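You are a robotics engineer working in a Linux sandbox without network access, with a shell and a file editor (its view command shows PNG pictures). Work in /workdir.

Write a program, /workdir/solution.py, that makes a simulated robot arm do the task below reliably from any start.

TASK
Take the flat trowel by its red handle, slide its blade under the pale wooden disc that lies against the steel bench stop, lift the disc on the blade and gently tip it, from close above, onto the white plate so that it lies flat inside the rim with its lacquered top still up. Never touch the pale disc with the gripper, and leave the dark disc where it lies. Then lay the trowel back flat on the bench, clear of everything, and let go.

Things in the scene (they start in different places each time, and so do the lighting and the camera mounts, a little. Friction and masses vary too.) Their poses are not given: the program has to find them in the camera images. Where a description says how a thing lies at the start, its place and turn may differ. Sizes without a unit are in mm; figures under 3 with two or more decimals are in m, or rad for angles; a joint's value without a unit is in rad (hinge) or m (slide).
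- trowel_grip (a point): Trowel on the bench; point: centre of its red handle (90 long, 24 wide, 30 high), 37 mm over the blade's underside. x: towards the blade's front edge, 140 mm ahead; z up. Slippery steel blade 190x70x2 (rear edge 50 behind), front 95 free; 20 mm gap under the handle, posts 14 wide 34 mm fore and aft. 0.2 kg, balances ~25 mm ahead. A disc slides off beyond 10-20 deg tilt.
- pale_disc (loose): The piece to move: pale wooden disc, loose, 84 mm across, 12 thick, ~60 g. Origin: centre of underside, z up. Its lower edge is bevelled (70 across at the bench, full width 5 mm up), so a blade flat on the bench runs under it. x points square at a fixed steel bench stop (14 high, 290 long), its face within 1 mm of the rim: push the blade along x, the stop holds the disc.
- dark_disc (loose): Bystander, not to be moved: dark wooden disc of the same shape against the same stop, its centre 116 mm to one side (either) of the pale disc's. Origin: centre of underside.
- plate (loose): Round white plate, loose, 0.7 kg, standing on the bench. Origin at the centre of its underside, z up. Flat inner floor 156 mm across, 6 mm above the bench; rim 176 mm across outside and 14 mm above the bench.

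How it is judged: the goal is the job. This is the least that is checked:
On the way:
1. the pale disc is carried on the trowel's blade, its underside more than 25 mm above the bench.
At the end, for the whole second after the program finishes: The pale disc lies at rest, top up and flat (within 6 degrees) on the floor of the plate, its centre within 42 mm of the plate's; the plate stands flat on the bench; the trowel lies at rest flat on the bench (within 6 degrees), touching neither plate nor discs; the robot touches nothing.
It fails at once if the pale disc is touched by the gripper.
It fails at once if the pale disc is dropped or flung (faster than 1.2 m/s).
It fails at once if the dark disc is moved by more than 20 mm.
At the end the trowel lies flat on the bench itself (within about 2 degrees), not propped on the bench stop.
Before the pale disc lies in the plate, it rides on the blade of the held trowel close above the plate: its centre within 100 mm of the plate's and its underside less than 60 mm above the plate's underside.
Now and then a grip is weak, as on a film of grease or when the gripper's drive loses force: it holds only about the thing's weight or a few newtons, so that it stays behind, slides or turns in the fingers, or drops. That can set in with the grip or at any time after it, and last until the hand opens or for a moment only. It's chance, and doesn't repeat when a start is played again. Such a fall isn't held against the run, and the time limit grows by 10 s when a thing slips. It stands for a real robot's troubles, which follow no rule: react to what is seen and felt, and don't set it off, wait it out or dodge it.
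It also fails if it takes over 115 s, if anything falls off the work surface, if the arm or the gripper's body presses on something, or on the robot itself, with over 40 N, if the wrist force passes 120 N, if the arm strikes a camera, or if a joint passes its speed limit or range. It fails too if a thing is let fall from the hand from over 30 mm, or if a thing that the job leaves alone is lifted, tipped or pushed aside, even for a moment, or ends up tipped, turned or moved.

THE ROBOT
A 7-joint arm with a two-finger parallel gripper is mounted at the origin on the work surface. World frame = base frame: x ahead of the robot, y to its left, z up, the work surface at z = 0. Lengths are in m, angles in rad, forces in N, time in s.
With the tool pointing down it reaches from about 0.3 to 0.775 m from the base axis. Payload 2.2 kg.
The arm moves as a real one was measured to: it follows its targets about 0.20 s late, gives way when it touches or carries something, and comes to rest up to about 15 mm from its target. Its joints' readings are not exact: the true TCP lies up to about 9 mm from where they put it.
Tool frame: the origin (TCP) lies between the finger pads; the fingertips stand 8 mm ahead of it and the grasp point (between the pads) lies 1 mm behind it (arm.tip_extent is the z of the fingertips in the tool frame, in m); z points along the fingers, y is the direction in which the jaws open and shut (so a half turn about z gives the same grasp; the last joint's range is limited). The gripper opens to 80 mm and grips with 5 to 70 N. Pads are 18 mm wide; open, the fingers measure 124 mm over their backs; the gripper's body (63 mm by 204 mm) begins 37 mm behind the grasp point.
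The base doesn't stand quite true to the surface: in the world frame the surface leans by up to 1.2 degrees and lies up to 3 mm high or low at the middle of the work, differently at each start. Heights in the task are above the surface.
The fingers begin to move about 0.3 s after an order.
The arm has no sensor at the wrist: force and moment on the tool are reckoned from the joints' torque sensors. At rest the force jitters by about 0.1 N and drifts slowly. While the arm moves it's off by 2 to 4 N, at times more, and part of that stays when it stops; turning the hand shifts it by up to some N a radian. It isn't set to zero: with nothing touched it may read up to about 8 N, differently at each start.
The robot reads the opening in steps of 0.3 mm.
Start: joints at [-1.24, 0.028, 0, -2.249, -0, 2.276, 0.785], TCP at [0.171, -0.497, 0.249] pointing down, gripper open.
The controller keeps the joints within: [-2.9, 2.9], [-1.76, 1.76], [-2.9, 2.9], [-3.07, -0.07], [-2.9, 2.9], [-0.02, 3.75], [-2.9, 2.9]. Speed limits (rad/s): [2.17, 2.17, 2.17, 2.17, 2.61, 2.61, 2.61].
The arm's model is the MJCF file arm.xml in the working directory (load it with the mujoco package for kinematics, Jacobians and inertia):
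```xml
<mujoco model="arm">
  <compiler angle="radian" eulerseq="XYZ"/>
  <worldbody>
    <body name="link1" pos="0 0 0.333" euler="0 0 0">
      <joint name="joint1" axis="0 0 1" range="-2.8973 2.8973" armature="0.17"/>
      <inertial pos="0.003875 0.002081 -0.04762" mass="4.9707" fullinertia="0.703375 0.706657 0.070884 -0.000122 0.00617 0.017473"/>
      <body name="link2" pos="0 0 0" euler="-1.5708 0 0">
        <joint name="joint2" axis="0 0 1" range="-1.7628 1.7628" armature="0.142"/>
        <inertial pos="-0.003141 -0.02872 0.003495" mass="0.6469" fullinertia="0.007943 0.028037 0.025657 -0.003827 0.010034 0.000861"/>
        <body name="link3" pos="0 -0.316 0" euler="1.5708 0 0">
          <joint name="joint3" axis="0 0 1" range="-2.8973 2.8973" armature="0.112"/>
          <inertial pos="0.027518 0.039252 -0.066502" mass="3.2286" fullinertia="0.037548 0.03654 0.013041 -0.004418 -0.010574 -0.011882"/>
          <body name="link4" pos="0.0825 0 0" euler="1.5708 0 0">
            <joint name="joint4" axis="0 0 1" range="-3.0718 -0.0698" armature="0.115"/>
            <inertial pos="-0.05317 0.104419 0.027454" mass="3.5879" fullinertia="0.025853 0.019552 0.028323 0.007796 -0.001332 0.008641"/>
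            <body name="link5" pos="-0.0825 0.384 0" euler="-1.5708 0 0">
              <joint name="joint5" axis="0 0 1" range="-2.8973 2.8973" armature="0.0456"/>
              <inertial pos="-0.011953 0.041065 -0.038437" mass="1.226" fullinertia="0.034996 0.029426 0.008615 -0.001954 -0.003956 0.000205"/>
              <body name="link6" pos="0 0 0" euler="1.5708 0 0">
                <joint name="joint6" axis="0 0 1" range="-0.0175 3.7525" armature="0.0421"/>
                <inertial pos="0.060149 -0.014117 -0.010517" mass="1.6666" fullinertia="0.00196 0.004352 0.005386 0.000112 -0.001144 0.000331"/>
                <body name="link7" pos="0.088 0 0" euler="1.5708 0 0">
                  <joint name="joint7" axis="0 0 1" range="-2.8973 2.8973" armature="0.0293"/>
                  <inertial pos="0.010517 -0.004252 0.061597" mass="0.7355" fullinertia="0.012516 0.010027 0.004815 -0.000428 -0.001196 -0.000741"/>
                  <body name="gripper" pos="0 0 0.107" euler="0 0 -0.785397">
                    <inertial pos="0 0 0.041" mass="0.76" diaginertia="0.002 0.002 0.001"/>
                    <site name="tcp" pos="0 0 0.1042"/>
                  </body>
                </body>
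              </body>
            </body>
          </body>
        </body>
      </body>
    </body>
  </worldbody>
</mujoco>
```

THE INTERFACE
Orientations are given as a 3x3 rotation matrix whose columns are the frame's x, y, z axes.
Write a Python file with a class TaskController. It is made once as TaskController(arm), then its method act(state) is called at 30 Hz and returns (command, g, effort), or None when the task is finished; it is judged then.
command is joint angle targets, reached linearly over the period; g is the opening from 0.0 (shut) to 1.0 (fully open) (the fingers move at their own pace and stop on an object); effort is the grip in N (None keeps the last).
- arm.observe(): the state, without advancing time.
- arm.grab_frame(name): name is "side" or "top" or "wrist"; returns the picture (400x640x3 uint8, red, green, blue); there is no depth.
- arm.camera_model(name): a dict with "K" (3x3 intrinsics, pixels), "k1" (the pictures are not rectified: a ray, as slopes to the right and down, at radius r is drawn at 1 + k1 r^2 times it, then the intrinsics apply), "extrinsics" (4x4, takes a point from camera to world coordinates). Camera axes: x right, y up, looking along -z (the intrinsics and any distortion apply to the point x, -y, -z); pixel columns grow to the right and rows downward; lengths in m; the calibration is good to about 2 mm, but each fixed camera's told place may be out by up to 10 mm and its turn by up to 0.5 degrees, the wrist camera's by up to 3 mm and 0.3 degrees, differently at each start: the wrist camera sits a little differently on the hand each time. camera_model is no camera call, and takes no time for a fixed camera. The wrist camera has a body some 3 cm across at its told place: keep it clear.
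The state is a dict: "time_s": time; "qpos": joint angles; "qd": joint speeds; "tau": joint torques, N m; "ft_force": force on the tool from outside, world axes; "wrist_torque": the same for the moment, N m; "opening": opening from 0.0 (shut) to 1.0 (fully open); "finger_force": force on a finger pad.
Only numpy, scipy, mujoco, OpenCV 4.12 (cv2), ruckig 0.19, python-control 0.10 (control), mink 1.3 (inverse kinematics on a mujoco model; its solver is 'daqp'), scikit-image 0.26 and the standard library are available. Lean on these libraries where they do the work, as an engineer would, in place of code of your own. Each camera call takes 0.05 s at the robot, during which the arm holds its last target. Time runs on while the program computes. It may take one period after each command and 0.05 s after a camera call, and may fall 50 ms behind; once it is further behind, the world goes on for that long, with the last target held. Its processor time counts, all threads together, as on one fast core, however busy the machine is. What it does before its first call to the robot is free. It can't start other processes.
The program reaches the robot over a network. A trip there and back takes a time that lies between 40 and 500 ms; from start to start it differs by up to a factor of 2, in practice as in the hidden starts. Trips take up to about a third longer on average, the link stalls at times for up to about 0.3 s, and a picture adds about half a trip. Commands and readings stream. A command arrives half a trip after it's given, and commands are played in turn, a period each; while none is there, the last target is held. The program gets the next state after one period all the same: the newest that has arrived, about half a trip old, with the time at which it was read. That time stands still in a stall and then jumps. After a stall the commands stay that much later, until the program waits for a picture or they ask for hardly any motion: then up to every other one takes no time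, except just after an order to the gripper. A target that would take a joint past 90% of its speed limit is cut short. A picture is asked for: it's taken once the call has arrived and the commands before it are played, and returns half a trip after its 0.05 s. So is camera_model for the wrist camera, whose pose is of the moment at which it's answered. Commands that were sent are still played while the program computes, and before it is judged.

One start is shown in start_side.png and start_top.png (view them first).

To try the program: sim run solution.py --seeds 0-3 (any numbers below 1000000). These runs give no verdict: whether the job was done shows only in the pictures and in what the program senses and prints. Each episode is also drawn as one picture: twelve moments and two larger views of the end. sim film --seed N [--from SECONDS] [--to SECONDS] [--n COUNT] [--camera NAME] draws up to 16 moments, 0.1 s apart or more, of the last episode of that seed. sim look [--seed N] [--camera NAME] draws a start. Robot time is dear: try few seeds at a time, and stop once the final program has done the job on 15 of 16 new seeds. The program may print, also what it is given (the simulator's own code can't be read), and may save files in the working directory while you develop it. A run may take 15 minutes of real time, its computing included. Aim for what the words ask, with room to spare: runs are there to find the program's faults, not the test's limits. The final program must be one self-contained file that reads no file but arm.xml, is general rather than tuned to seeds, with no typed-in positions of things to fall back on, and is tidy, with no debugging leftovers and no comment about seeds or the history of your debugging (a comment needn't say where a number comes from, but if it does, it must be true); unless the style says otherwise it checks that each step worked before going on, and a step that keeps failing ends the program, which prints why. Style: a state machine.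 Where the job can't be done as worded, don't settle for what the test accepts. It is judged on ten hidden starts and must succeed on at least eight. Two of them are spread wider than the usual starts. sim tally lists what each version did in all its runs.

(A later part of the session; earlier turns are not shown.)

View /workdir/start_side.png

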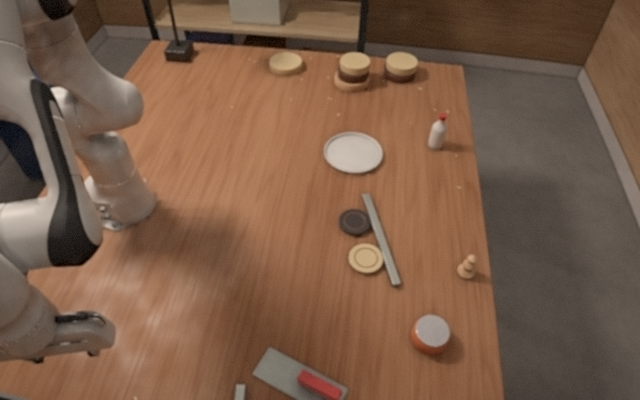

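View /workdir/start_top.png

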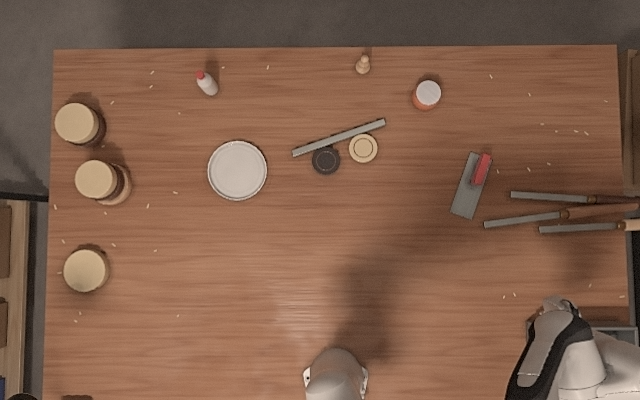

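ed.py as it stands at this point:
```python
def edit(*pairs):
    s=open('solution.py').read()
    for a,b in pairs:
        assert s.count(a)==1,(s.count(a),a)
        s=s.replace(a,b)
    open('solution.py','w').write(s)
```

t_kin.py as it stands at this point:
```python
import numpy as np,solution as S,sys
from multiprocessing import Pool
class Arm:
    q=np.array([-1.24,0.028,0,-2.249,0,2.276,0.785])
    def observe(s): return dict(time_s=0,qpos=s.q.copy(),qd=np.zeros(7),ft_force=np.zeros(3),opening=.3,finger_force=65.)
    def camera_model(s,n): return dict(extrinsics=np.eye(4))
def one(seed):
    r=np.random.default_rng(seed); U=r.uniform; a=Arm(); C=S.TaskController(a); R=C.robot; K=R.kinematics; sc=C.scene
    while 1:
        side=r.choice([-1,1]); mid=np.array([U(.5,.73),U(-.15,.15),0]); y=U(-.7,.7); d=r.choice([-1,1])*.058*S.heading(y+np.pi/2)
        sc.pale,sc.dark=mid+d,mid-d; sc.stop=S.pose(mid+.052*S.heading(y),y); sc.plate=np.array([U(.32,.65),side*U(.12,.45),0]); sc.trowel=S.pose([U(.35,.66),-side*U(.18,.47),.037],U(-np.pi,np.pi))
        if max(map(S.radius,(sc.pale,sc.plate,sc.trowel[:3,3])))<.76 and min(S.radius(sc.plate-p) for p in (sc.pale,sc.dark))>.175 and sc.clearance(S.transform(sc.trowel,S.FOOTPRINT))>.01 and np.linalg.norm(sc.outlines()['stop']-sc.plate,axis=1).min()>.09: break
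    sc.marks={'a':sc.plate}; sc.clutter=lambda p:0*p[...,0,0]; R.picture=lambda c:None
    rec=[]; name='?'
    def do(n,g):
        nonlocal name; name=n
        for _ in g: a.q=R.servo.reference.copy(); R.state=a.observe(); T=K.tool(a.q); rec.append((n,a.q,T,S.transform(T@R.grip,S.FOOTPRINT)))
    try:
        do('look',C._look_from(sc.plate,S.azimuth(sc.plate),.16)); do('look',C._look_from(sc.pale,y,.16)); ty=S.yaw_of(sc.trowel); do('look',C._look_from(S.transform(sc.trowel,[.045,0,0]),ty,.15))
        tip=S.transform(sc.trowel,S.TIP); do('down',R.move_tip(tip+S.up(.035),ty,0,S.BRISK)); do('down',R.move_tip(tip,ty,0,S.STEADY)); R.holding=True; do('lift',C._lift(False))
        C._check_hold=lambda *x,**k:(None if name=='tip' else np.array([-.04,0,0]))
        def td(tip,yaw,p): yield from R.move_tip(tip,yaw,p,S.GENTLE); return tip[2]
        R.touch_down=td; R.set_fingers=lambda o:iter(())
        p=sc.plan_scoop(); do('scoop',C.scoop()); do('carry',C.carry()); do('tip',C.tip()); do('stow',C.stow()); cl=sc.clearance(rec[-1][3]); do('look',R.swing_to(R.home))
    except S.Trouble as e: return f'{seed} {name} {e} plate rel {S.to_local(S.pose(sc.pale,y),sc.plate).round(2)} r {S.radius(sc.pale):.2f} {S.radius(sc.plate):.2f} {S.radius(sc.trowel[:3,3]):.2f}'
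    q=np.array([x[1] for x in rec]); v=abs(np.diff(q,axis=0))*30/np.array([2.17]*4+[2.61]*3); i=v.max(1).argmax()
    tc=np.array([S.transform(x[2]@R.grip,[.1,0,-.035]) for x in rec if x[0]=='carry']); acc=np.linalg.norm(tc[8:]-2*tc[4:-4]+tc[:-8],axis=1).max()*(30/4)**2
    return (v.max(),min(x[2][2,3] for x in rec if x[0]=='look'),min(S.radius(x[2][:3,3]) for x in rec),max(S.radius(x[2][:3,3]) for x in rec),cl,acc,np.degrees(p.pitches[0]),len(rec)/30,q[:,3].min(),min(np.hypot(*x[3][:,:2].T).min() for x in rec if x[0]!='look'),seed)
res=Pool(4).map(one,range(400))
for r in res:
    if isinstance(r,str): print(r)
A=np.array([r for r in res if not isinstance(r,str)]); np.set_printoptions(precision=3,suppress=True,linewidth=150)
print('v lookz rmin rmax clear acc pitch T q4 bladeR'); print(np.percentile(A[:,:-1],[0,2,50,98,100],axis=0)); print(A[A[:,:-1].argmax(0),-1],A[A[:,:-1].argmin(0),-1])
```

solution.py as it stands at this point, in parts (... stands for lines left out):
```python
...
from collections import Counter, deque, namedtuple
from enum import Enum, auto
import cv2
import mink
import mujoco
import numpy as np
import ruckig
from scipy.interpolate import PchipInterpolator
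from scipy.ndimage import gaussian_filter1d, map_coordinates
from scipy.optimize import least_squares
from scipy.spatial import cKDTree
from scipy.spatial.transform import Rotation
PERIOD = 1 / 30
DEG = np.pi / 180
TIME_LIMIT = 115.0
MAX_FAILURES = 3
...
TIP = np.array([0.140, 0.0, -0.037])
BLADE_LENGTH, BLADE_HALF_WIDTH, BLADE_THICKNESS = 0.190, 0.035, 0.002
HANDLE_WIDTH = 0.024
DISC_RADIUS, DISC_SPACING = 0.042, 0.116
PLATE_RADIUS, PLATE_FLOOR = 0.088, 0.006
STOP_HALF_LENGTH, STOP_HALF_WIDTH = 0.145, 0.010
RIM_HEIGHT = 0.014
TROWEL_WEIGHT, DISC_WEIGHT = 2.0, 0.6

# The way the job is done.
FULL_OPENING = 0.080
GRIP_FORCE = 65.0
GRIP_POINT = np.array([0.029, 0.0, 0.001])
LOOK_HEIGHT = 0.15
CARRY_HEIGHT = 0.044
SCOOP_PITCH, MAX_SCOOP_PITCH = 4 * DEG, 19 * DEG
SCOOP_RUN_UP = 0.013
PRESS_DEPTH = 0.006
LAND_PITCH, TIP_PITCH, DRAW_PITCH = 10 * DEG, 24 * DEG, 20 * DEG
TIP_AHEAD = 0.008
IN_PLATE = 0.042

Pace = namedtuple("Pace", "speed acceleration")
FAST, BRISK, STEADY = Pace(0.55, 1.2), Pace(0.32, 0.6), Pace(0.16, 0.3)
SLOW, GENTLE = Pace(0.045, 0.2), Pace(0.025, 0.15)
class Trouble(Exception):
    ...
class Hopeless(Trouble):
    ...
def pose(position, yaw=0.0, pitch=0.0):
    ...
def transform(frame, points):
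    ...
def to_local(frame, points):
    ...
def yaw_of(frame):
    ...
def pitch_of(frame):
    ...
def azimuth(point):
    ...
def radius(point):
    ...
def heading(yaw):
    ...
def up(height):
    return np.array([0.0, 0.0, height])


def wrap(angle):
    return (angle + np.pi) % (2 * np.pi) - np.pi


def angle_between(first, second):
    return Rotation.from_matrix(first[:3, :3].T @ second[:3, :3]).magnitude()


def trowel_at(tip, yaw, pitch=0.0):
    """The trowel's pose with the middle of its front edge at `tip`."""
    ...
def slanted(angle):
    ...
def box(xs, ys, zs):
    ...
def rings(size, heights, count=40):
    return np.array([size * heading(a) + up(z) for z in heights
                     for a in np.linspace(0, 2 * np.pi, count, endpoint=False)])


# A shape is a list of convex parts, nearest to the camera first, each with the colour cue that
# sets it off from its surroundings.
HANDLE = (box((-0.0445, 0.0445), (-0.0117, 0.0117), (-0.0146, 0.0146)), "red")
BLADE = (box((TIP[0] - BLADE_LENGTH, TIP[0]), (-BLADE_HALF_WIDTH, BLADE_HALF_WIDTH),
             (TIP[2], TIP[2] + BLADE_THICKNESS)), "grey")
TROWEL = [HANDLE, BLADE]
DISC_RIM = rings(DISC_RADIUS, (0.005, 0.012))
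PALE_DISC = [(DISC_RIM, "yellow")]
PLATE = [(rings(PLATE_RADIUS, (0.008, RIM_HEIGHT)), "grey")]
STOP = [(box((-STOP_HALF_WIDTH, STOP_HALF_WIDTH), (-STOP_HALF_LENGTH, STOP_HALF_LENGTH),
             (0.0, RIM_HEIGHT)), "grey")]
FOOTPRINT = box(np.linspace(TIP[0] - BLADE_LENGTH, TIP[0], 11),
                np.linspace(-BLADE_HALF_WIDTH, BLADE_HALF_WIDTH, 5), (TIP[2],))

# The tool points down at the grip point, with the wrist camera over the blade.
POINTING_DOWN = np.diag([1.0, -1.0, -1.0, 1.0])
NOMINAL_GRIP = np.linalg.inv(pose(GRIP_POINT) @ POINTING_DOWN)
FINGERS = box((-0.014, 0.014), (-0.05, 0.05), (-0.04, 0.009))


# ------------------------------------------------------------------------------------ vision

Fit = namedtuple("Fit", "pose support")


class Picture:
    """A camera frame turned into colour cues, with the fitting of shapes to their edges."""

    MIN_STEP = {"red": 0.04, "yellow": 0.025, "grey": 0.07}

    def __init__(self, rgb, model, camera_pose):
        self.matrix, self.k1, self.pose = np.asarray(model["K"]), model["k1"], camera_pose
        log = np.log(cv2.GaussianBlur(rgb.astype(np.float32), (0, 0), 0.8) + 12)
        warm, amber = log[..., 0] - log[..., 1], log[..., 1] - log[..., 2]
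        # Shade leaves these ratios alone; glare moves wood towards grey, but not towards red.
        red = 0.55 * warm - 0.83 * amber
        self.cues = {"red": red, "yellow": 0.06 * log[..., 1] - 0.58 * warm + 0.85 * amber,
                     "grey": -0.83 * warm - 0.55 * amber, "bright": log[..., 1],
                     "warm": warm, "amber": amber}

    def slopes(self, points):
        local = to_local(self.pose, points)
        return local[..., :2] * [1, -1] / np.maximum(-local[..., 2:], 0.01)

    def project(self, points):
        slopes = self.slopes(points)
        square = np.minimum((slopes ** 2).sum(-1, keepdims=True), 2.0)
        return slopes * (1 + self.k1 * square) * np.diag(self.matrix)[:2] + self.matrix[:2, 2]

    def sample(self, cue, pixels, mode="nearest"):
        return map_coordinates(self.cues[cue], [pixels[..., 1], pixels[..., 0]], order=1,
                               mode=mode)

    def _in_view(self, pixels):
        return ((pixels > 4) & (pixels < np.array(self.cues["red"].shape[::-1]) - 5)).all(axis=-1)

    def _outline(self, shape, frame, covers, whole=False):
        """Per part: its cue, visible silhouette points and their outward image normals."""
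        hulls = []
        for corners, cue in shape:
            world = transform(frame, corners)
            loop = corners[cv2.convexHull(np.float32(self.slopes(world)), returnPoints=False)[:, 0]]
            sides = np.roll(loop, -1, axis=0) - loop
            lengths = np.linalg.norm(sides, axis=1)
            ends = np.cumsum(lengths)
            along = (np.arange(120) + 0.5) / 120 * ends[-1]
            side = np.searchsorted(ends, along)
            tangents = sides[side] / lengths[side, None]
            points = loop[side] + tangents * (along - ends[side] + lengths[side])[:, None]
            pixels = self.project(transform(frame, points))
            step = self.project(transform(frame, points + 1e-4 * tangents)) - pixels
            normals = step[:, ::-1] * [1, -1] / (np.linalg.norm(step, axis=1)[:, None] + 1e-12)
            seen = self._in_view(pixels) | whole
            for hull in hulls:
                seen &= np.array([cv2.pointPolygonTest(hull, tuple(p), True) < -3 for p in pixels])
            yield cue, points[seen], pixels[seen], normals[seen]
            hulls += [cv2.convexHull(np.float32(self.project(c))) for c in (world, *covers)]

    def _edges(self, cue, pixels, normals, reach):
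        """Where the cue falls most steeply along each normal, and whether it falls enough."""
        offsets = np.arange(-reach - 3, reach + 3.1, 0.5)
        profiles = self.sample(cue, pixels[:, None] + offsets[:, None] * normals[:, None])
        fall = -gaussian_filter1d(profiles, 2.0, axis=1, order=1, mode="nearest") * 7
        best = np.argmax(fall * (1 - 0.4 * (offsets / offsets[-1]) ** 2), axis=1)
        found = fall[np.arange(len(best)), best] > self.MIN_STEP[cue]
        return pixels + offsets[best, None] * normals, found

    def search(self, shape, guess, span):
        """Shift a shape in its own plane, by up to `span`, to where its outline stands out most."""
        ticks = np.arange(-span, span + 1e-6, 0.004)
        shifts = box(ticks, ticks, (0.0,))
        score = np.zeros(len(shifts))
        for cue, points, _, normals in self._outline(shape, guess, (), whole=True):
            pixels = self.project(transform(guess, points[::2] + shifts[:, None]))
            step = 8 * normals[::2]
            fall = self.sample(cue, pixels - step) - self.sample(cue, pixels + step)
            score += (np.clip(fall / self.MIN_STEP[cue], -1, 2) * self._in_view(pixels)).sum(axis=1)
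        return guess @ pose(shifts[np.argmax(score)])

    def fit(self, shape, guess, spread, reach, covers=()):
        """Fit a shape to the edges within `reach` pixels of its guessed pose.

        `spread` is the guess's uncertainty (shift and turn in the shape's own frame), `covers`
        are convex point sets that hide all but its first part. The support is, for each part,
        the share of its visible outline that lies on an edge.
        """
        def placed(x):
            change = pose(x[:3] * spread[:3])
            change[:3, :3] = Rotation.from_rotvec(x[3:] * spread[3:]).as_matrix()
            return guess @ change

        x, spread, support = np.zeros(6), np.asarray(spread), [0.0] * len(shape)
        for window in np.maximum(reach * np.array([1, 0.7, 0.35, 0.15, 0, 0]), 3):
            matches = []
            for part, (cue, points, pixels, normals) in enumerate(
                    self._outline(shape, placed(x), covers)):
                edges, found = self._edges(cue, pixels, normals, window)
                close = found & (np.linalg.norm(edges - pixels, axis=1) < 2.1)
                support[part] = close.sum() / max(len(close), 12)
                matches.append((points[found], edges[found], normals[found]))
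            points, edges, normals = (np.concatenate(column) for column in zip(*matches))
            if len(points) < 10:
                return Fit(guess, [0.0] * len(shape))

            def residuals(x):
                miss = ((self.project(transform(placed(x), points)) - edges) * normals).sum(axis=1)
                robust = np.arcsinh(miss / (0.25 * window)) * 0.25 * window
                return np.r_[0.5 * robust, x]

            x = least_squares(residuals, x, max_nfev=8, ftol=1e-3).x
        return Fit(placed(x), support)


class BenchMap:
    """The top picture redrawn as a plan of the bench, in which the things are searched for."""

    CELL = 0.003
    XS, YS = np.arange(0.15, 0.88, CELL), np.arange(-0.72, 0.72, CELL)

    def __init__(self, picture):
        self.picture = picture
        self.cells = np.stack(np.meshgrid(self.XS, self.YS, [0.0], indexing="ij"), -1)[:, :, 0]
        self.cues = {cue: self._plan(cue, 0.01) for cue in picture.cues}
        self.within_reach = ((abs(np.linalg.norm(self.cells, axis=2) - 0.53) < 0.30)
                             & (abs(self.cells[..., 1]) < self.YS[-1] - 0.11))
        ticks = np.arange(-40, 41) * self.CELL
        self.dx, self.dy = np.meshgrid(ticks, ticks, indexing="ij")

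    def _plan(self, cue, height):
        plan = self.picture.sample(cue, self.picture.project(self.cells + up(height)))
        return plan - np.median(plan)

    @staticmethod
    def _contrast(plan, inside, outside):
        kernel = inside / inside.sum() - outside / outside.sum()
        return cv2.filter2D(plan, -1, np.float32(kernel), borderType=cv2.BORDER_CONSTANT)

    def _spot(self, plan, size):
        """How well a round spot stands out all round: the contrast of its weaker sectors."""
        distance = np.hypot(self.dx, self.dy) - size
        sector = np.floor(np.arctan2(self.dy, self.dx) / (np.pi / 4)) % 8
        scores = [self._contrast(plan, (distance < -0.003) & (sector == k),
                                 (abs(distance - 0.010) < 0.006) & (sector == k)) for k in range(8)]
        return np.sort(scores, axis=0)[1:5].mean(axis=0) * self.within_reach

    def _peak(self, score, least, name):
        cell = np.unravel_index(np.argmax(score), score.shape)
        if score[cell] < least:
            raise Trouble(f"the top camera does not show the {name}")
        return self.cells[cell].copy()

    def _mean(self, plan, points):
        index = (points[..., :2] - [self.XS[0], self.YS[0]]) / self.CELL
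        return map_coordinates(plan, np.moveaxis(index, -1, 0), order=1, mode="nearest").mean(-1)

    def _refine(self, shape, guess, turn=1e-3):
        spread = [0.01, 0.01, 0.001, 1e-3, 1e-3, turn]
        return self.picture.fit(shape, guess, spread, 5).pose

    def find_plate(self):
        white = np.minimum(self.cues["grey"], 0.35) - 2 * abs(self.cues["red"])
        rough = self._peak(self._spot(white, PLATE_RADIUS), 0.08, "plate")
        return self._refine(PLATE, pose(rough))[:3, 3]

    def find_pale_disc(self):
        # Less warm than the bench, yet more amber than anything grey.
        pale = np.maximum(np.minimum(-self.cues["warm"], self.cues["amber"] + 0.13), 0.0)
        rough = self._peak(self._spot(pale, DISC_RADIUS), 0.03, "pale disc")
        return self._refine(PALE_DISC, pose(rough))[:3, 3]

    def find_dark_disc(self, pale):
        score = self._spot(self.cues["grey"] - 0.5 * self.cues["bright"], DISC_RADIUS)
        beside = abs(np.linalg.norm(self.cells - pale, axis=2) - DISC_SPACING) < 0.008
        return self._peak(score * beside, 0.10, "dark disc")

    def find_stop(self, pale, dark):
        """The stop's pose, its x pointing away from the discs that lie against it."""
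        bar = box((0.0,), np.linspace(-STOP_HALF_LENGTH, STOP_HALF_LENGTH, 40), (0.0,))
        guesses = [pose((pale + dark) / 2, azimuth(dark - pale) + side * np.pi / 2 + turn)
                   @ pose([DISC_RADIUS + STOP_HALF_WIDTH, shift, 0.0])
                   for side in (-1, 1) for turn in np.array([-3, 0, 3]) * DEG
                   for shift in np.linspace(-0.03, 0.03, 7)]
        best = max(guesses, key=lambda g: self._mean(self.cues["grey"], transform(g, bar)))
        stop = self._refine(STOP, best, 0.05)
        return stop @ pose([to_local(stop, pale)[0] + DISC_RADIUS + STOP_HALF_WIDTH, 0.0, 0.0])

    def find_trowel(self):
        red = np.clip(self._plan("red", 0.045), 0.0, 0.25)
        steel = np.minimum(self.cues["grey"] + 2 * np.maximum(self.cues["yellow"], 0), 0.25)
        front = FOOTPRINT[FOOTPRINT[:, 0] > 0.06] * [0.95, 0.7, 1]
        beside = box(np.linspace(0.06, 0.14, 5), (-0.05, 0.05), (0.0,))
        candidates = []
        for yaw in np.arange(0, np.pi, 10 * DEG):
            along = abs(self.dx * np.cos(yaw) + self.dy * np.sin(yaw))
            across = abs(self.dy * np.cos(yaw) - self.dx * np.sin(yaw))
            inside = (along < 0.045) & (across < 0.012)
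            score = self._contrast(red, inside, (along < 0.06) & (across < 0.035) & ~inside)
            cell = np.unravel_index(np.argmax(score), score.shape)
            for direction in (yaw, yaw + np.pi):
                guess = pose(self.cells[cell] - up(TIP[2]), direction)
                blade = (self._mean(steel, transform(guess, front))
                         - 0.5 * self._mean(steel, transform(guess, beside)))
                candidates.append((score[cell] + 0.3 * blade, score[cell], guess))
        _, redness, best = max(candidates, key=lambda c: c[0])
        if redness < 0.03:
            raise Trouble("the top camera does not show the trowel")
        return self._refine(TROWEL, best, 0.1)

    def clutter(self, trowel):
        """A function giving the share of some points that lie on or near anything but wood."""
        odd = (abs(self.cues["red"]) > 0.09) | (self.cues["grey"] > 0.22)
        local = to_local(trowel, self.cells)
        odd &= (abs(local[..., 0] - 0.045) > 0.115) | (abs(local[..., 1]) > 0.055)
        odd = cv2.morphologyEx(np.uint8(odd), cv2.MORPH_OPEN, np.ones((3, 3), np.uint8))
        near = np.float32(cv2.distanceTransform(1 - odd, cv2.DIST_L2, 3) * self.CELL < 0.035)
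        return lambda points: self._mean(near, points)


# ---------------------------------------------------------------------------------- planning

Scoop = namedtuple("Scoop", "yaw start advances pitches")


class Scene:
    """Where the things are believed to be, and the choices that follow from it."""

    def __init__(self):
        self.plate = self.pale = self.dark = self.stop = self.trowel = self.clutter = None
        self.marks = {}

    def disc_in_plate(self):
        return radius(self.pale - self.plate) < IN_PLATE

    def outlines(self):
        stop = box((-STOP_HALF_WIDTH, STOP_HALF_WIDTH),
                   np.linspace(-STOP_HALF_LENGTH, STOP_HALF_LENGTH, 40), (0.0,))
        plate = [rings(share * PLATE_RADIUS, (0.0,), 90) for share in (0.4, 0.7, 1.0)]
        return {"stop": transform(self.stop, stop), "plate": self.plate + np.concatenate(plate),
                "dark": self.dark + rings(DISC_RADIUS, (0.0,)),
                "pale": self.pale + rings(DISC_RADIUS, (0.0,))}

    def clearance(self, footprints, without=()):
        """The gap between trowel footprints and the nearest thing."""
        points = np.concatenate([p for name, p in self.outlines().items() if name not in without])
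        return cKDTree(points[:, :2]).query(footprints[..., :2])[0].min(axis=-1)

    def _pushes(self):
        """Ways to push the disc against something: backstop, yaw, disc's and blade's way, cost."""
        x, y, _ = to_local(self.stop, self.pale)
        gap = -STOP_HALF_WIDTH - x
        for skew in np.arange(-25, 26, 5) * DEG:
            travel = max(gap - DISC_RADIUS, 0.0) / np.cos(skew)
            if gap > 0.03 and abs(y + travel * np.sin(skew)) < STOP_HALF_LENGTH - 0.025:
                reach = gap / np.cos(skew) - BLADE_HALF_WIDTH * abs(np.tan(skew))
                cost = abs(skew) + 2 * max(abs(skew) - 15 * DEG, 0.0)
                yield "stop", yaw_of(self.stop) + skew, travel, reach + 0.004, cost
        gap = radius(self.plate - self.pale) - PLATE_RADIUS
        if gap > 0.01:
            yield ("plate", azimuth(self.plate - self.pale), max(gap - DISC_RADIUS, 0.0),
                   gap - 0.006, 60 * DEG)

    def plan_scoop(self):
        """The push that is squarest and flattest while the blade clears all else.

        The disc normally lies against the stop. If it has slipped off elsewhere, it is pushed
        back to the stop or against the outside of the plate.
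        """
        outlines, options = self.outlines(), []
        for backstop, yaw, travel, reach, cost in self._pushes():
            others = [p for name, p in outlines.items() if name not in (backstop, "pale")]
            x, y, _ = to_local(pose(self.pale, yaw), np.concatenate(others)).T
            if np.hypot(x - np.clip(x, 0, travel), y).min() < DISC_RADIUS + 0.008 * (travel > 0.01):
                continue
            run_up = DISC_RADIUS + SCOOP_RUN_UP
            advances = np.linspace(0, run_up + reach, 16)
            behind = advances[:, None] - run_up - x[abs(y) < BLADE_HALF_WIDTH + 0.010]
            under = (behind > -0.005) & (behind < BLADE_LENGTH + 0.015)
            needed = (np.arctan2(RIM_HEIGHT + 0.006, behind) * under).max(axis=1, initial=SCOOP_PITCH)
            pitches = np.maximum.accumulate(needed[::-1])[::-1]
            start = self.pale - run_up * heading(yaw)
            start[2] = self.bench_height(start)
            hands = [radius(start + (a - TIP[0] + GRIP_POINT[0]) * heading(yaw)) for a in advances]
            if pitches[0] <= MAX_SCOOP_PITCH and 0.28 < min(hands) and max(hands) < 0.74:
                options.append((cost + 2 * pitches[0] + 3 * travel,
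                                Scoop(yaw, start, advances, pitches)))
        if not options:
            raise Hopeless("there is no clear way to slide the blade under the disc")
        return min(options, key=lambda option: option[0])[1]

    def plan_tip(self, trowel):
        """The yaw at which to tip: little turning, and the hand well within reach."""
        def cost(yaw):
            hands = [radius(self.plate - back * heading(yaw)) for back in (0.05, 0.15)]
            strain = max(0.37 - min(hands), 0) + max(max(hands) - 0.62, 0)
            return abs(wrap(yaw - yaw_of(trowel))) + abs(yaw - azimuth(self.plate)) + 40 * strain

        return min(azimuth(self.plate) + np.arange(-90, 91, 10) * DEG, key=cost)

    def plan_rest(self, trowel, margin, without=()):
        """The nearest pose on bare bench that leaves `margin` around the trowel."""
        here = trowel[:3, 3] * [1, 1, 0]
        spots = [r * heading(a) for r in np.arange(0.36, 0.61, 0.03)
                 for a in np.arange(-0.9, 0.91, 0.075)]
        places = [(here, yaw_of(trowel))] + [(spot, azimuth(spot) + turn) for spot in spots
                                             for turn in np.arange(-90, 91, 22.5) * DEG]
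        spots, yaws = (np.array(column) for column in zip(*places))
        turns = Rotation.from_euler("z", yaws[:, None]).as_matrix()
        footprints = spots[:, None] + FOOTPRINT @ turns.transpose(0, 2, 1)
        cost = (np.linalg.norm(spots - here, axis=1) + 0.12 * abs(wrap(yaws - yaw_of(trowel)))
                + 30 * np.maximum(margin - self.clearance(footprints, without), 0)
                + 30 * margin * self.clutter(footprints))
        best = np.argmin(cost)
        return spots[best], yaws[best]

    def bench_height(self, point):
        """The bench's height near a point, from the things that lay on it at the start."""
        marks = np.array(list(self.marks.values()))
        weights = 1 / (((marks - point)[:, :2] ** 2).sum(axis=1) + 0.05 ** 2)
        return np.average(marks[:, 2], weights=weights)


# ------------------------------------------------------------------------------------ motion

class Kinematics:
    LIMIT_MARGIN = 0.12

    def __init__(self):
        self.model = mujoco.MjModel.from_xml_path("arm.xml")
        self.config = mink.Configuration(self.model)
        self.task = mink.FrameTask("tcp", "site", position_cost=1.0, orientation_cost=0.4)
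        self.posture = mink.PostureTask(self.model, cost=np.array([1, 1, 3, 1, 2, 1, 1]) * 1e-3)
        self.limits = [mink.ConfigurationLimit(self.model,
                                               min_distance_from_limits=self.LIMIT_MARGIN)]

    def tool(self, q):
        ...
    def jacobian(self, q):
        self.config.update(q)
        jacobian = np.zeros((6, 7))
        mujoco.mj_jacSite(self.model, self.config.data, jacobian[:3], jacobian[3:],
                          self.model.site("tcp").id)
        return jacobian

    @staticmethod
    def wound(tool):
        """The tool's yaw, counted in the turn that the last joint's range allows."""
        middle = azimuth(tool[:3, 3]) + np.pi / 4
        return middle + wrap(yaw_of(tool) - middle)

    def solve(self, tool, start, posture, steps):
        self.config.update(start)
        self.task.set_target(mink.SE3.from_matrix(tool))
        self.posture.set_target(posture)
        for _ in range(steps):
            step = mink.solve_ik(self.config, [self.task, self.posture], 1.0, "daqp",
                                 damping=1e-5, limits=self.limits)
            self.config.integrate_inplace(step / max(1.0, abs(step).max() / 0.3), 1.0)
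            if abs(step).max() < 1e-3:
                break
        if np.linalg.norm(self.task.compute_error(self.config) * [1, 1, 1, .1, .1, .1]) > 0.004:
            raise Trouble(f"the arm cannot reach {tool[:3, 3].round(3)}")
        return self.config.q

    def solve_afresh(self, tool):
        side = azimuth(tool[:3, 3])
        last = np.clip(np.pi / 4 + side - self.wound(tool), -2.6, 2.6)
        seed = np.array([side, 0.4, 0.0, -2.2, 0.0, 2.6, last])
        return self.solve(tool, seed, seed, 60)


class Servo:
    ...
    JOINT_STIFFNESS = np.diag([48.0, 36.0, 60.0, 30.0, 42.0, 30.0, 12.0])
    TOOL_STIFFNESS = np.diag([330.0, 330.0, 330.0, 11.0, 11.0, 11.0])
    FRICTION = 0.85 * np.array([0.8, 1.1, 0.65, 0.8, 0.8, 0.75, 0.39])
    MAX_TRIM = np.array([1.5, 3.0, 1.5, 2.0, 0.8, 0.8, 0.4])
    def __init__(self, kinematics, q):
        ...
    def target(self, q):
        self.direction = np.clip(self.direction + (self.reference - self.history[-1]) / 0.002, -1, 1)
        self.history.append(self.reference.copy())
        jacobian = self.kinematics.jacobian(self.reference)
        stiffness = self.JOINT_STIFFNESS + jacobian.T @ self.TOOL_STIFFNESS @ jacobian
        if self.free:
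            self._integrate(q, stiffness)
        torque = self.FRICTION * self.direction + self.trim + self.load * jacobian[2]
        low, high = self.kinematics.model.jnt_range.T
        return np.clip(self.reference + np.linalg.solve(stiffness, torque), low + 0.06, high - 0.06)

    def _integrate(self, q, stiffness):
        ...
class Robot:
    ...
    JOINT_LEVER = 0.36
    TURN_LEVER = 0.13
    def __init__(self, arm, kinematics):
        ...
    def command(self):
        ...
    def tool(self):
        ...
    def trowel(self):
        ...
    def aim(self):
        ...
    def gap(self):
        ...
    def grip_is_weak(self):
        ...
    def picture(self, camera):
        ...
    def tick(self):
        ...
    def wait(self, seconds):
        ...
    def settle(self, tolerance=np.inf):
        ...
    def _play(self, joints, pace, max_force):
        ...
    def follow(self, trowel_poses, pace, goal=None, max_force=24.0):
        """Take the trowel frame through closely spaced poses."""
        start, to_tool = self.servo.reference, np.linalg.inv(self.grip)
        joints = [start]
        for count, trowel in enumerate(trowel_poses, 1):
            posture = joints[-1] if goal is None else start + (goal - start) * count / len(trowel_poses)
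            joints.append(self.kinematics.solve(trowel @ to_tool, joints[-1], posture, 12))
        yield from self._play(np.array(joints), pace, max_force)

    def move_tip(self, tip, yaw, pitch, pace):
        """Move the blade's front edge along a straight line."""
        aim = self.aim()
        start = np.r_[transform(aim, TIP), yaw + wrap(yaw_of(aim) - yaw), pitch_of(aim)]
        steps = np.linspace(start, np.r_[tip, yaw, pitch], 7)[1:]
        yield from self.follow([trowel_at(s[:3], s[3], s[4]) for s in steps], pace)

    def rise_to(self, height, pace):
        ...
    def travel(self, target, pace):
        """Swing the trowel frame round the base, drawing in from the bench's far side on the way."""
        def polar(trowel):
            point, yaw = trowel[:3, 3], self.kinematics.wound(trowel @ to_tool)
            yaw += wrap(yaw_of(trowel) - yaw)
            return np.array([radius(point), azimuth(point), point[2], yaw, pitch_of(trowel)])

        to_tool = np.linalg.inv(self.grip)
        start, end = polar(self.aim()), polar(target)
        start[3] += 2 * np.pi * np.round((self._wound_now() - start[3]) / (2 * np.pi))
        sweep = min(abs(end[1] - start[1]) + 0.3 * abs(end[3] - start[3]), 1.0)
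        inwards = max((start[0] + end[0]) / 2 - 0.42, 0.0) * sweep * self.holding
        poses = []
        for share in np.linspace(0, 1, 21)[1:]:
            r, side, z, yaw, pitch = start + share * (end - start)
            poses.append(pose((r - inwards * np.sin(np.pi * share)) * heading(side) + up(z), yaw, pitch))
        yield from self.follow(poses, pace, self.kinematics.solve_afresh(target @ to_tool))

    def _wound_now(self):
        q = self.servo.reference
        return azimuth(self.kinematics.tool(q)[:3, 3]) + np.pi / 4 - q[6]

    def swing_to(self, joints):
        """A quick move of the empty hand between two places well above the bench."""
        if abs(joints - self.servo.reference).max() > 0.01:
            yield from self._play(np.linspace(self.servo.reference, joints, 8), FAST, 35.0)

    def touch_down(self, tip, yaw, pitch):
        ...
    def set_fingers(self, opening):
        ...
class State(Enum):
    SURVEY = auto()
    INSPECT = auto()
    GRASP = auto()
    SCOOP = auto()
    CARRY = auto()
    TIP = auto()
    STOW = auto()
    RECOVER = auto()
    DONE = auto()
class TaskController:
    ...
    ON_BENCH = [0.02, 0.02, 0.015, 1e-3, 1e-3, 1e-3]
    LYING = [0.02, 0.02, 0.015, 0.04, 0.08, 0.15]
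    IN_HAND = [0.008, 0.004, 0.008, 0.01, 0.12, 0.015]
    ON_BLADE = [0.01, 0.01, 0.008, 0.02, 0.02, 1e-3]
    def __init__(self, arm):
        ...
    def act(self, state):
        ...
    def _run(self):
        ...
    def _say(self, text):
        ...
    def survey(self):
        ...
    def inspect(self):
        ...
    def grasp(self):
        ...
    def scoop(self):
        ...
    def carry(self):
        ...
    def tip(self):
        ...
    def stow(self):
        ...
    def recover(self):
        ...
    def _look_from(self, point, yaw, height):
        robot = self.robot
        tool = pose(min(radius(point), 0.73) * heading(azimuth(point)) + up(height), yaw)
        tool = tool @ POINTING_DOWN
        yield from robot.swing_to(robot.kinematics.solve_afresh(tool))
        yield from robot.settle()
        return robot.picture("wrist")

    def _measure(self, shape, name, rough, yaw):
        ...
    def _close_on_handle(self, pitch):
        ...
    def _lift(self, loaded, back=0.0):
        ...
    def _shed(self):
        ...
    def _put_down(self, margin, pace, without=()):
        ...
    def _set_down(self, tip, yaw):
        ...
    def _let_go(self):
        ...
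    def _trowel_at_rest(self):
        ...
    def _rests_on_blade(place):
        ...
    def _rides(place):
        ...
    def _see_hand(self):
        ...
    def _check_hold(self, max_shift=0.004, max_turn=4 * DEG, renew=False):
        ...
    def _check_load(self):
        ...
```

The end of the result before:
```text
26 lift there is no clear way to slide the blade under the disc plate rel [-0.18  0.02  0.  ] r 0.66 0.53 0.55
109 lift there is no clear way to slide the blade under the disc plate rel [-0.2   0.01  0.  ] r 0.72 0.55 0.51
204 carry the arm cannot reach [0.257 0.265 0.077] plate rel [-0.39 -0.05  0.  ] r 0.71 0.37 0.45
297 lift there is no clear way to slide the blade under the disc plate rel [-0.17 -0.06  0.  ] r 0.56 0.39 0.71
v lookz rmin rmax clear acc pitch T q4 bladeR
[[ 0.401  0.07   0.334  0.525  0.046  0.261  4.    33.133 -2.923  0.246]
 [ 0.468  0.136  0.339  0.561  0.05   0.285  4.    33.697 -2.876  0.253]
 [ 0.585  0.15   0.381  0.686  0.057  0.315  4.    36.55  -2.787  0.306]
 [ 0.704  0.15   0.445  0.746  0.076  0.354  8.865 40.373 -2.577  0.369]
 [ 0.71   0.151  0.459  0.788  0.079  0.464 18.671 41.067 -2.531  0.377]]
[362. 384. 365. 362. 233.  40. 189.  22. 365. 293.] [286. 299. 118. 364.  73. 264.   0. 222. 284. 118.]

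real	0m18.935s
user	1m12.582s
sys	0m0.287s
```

```bash
cd /workdir; python - <<'E'
from ed import edit
edit(('4 * DEG, 19 * DEG','4 * DEG, 32 * DEG'),
('''        if abs(joints - self.servo.reference).max() > 0.01:
            yield from self._play(np.linspace(self.servo.reference, joints, 8), FAST, 35.0)
''','''        path = np.linspace(self.servo.reference, joints, 12)
        for q in path[1:-1]:
            tool = self.kinematics.tool(q)
            if tool[2, 3] < LOOK_HEIGHT - 0.01:
                tool[2, 3] = LOOK_HEIGHT - 0.01
                q[:] = self.kinematics.solve(tool, q, q.copy(), 30)
        yield from self._play(path, FAST, 35.0)
'''),
('joints[-1], posture, 12))','joints[-1], posture, 40))'),
)
E
sed -i 's/range(400)/range(1000)/' t_kin.py; time OMP_NUM_THREADS=1 python t_kin.py
```

```text
204 carry the arm cannot reach [0.257 0.265 0.077] plate rel [-0.39 -0.05  0.  ] r 0.71 0.37 0.45
v lookz rmin rmax clear acc pitch T q4 bladeR
[[ 0.397  0.137  0.322  0.525  0.046  0.236  4.    32.7   -2.944  0.24 ]
 [ 0.468  0.14   0.338  0.559  0.05   0.278  4.    33.733 -2.883  0.251]
 [ 0.585  0.15   0.381  0.688  0.057  0.312  4.    36.633 -2.788  0.301]
 [ 0.704  0.15   0.448  0.754  0.076  0.354  9.758 40.335 -2.572  0.37 ]
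 [ 0.745  0.151  0.479  0.788  0.082  0.465 29.461 42.133 -2.472  0.4  ]]
[299. 384. 550. 362. 654. 740. 297. 499. 550. 550.] [628. 299. 962. 364.  73.  26.   0. 160. 601. 962.]

real	0m47.248s
user	3m2.730s
sys	0m0.582s
```

```bash
cd /workdir; cat > t_k2.py <<'E'
src=open('t_kin.py').read().split('res=Pool')[0]; exec(src)
o=S.Kinematics.solve
def f(s,tool,start,posture,steps):
    try: return o(s,tool,start,posture,steps)
    except S.Trouble: print(steps,start.round(2),s.config.q.round(2),posture.round(2),s.task.compute_error(s.config).round(4),np.degrees(S.yaw_of(tool))); raise
S.Kinematics.solve=f; print(one(204))
E
python t_k2.py
```

```text
40 [ 2.78 -0.18 -2.13 -2.78 -0.53  2.83  2.78] [ 2.78 -0.15 -2.09 -2.8  -0.46  2.85  2.78] [ 0.8   0.08 -0.   -2.81 -0.    2.9   2.46] [-0.0012 -0.0016  0.0046  0.0019  0.0043  0.0015] -50.02162728409462
204 carry the arm cannot reach [0.257 0.265 0.077] plate rel [-0.39 -0.05  0.  ] r 0.71 0.37 0.45
```

```bash
cd /workdir; cat > t_k2.py <<'E'
src=open('t_kin.py').read().split('res=Pool')[0]; exec(src)
o=S.Kinematics.solve; L=[]
def f(s,tool,start,posture,steps):
    try: q=o(s,tool,start,posture,steps); L.append((q.round(2),tool[:3,3].round(2),round(np.degrees(S.yaw_of(tool))))); return q
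    except S.Trouble:
        for l in L[-24:]: print(*l)
        raise
S.Kinematics.solve=f; print(one(204))
E
python t_k2.py
```

```text
[ 2.24 -1.6  -1.68 -1.82 -1.59  1.66  2.1 ] [0.6  0.13 0.06] -22
[ 2.22 -1.59 -1.67 -1.88 -1.59  1.66  2.13] [0.59 0.14 0.07] -22
[ 2.2  -1.57 -1.67 -1.94 -1.6   1.66  2.17] [0.57 0.14 0.08] -22
[ 2.18 -1.56 -1.66 -1.99 -1.6   1.66  2.2 ] [0.56 0.15 0.08] -22
[ 0.8   0.08 -0.   -2.81 -0.    2.9   2.46] [0.26 0.27 0.08] -50
[ 2.17 -1.56 -1.66 -2.05 -1.6   1.66  2.27] [0.54 0.16 0.08] -23
[ 2.16 -1.55 -1.67 -2.1  -1.6   1.66  2.34] [0.52 0.17 0.08] -25
[ 2.15 -1.53 -1.68 -2.15 -1.6   1.68  2.4 ] [0.5  0.18 0.08] -26
[ 2.14 -1.51 -1.69 -2.2  -1.59  1.7   2.47] [0.49 0.19 0.08] -28
[ 2.14 -1.47 -1.7  -2.25 -1.58  1.73  2.53] [0.47 0.19 0.08] -29
[ 2.13 -1.43 -1.71 -2.3  -1.56  1.77  2.6 ] [0.45 0.2  0.08] -30
[ 2.13 -1.38 -1.72 -2.34 -1.54  1.81  2.66] [0.43 0.21 0.08] -32
[ 2.14 -1.33 -1.73 -2.38 -1.52  1.85  2.72] [0.42 0.21 0.08] -33
[ 2.15 -1.27 -1.75 -2.42 -1.5   1.91  2.77] [0.4  0.22 0.08] -35
[ 2.24 -0.89 -1.86 -2.47 -1.28  2.25  2.78] [0.38 0.22 0.08] -36
[ 2.31 -0.71 -1.92 -2.51 -1.16  2.41  2.78] [0.37 0.23 0.08] -37
[ 2.38 -0.58 -1.97 -2.56 -1.06  2.52  2.78] [0.35 0.23 0.08] -39
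[ 2.44 -0.49 -2.01 -2.6  -0.98  2.6   2.78] [0.34 0.24 0.08] -40
[ 2.51 -0.41 -2.04 -2.63 -0.9   2.66  2.78] [0.33 0.24 0.08] -42
[ 2.57 -0.35 -2.07 -2.66 -0.82  2.71  2.78] [0.32 0.24 0.08] -43
[ 2.64 -0.3  -2.11 -2.69 -0.74  2.76  2.78] [0.3  0.25 0.08] -44
[ 2.71 -0.26 -2.14 -2.72 -0.67  2.79  2.78] [0.29 0.25 0.08] -46
[ 2.78 -0.22 -2.17 -2.75 -0.6   2.82  2.78] [0.28 0.26 0.08] -47
[ 2.78 -0.18 -2.13 -2.78 -0.53  2.83  2.78] [0.27 0.26 0.08] -49
204 carry the arm cannot reach [0.257 0.265 0.077] plate rel [-0.39 -0.05  0.  ] r 0.71 0.37 0.45
```

```bash
cd /workdir; python - <<'E'
from ed import edit
edit(('''        self.config = mink.Configuration(self.model)
''','''        self.model.jnt_range[2] = -self.MAX_SWIVEL, self.MAX_SWIVEL
        self.config = mink.Configuration(self.model)
'''),
('''    LIMIT_MARGIN = 0.12
''','''    LIMIT_MARGIN = 0.12
    MAX_SWIVEL = 1.3  # enough to reach every yaw, too little to flip the elbow over
'''),('damping=1e-5','damping=3e-6'))
s=open('t_kin.py').read()
s=s.replace("q[:,3].min(),","q[:,3].min(),q[:,1].min(),abs(q[:,2]).max(),max(abs(x[1][2]) for x in rec if x[0]=='scoop' and x[2][2,3]<.05),abs(q[:,4]).max(),q[:,5].max(),").replace("q4 bladeR","q4 q2min q3max q3scoop q5 q6 bladeR").replace("U(.35,.66)","U(.3,.66)")
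open('t_kin.py','w').write(s)
E
OMP_NUM_THREADS=1 python t_kin.py
```

```text
5 look the arm cannot reach [ 0.404 -0.207  0.15 ] plate rel [-0.4   0.07  0.  ] r 0.71 0.42 0.49
65 down the arm cannot reach [0.376 0.161 0.124] plate rel [ 0.11 -0.2   0.  ] r 0.60 0.71 0.44
204 down the arm cannot reach [ 0.287 -0.253  0.099] plate rel [-0.39 -0.05  0.  ] r 0.71 0.37 0.41
233 down the arm cannot reach [0.296 0.253 0.112] plate rel [-0.24 -0.21  0.  ] r 0.65 0.52 0.42
299 down the arm cannot reach [ 0.287 -0.231  0.099] plate rel [0.07 0.37 0.  ] r 0.58 0.60 0.40
369 down the arm cannot reach [ 0.377 -0.185  0.124] plate rel [-0.24  0.18  0.  ] r 0.61 0.52 0.46
460 look the arm cannot reach [0.338 0.19  0.15 ] plate rel [-0.17 -0.38  0.  ] r 0.69 0.65 0.42
493 look the arm cannot reach [ 0.343 -0.229  0.15 ] plate rel [-0.2   0.37  0.  ] r 0.66 0.53 0.45
495 look the arm cannot reach [0.292 0.276 0.15 ] plate rel [-0.26 -0.37  0.  ] r 0.69 0.56 0.44
629 look the arm cannot reach [ 0.325 -0.291  0.15 ] plate rel [0.15 0.27 0.  ] r 0.51 0.65 0.47
810 look the arm cannot reach [0.36  0.158 0.15 ] plate rel [ 0.1  -0.17  0.  ] r 0.54 0.57 0.42
814 down the arm cannot reach [0.344 0.235 0.124] plate rel [-0.04 -0.54  0.  ] r 0.54 0.57 0.45
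815 down the arm cannot reach [ 0.286 -0.275  0.112] plate rel [0.  0.2 0. ] r 0.71 0.68 0.43
881 look the arm cannot reach [0.339 0.176 0.15 ] plate rel [-0.09 -0.35  0.  ] r 0.68 0.74 0.41
895 down the arm cannot reach [ 0.285 -0.272  0.112] plate rel [-0.11  0.28  0.  ] r 0.59 0.53 0.42
906 look the arm cannot reach [ 0.349 -0.24   0.15 ] plate rel [-0.11  0.21  0.  ] r 0.50 0.39 0.46
v lookz rmin rmax clear acc pitch T q4 q2min q3max q3scoop q5 q6 bladeR
[[ 0.398  0.14   0.322  0.525  0.046  0.254  4.    32.9   -2.944 -0.285  0.001  0.     0.001  2.791  0.22 ]
 [ 0.469  0.141  0.337  0.555  0.05   0.279  4.    33.8   -2.893 -0.206  0.005  0.001  0.013  2.843  0.25 ]
 [ 0.585  0.15   0.38   0.683  0.057  0.31   4.    36.6   -2.788 -0.128  0.057  0.021  0.19   2.992  0.301]
 [ 0.704  0.15   0.446  0.75   0.076  0.345  9.894 40.411 -2.575  0.028  0.802  0.049  0.98   3.037  0.366]
 [ 1.055  0.15   0.479  0.784  0.083  0.465 29.461 41.767 -2.472  0.028  1.18   0.073  1.061  3.053  0.4  ]]
[ 43.  43. 550.  34. 945. 740. 297. 499. 550. 655. 645. 625. 510. 511. 550.] [628.  33. 962. 789.  73. 260.   0. 548. 601. 510. 328. 194. 328. 694. 511.]
```

```bash
cd /workdir; python - <<'E'
from ed import edit
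edit(('''        tool = pose(min(radius(point), 0.73) * heading(azimuth(point)) + up(height), yaw)
        tool = tool @ POINTING_DOWN
''','''        point = min(radius(point), 0.73) * heading(azimuth(point)) + up(height)
        tool = pose(point, easy_yaw(point, yaw)) @ POINTING_DOWN
'''),
('''def angle_between''','''def wound(point, yaw):
    """The hand's yaw at a point, counted in the turn that the last joint's range allows."""
    middle = azimuth(point) + np.pi / 4
    return middle + wrap(yaw - middle)


def easy_yaw(point, yaw):
    """The nearest yaw that the last joint reaches without help from the elbow."""
    middle = azimuth(point) + np.pi / 4
    return np.clip(wound(point, yaw), middle - 2.75, middle + 2.75)


def angle_between'''),
('''    @staticmethod
    def wound(tool):
        """The tool's yaw, counted in the turn that the last joint's range allows."""
        middle = azimuth(tool[:3, 3]) + np.pi / 4
        return middle + wrap(yaw_of(tool) - middle)

''',''),
('''side - self.wound(tool), -2.6, 2.6)''','''side - wound(tool[:3, 3], yaw_of(tool)), -2.75, 2.75)'''),
('''            point, yaw = trowel[:3, 3], self.kinematics.wound(trowel @ to_tool)
            yaw += wrap(yaw_of(trowel) - yaw)
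''','''            point, yaw = trowel[:3, 3], wound(transform(trowel, GRIP_POINT), yaw_of(trowel))
'''),
('''        to_tool = np.linalg.inv(self.grip)
        start, end = polar(self.aim()), polar(target)
        start[3] += 2 * np.pi * np.round((self._wound_now() - start[3]) / (2 * np.pi))
''','''        start, end = polar(self.aim()), polar(target)
        by_joint = start[1] + np.pi / 4 - self.servo.reference[6]
        start[3] = by_joint + wrap(start[3] - by_joint)
'''),
('''        yield from self.follow(poses, pace, self.kinematics.solve_afresh(target @ to_tool))

    def _wound_now(self):
        q = self.servo.reference
        return azimuth(self.kinematics.tool(q)[:3, 3]) + np.pi / 4 - q[6]
''','''        goal = self.kinematics.solve_afresh(target @ np.linalg.inv(self.grip))
        yield from self.follow(poses, pace, goal)
'''),
(' * sweep * self.holding',' * sweep'),
('LIMIT_MARGIN = 0.12','LIMIT_MARGIN = 0.09'),
('low + 0.06, high - 0.06','low + 0.04, high - 0.04'),
('''        steps = np.linspace(start, np.r_[tip, yaw, pitch], 7)[1:]''','''        steps = np.linspace(start, np.r_[tip, yaw, pitch], 9)[1:]'''),
)
E
OMP_NUM_THREADS=1 python t_kin.py
```

```text
233 down the arm cannot reach [0.296 0.256 0.102] plate rel [-0.24 -0.21  0.  ] r 0.65 0.52 0.42
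299 down the arm cannot reach [ 0.289 -0.231  0.092] plate rel [0.07 0.37 0.  ] r 0.58 0.60 0.40
460 down the arm cannot reach [0.34  0.199 0.111] plate rel [-0.17 -0.38  0.  ] r 0.69 0.65 0.42
493 down the arm cannot reach [ 0.351 -0.228  0.121] plate rel [-0.2   0.37  0.  ] r 0.66 0.53 0.45
810 down the arm cannot reach [0.363 0.167 0.111] plate rel [ 0.1  -0.17  0.  ] r 0.54 0.57 0.42
881 down the arm cannot reach [0.341 0.185 0.111] plate rel [-0.09 -0.35  0.  ] r 0.68 0.74 0.41
895 down the arm cannot reach [ 0.285 -0.271  0.111] plate rel [-0.11  0.28  0.  ] r 0.59 0.53 0.42
v lookz rmin rmax clear acc pitch T q4 q2min q3max q3scoop q5 q6 bladeR
[[ 0.381  0.15   0.322  0.525  0.046  0.233  4.    32.8   -2.944 -0.285  0.001  0.     0.001  2.8    0.22 ]
 [ 0.468  0.15   0.337  0.555  0.05   0.28   4.    33.767 -2.895 -0.206  0.004  0.001  0.011  2.843  0.25 ]
 [ 0.585  0.15   0.38   0.683  0.057  0.31   4.    36.633 -2.788 -0.128  0.058  0.021  0.185  2.992  0.301]
 [ 0.704  0.15   0.446  0.75   0.076  0.345  9.812 40.467 -2.574  0.028  0.469  0.049  0.979  3.037  0.367]
 [ 1.051  0.15   0.479  0.784  0.081  0.465 29.461 41.967 -2.472  0.028  0.621  0.073  1.061  3.053  0.4  ]]
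[204. 294. 550.  34. 527. 740. 297. 499. 550. 655.  33. 625. 510. 511. 550.] [286. 511. 962. 957.  73.  26.   0. 160. 601. 510. 328. 194. 328. 608. 511.]
```

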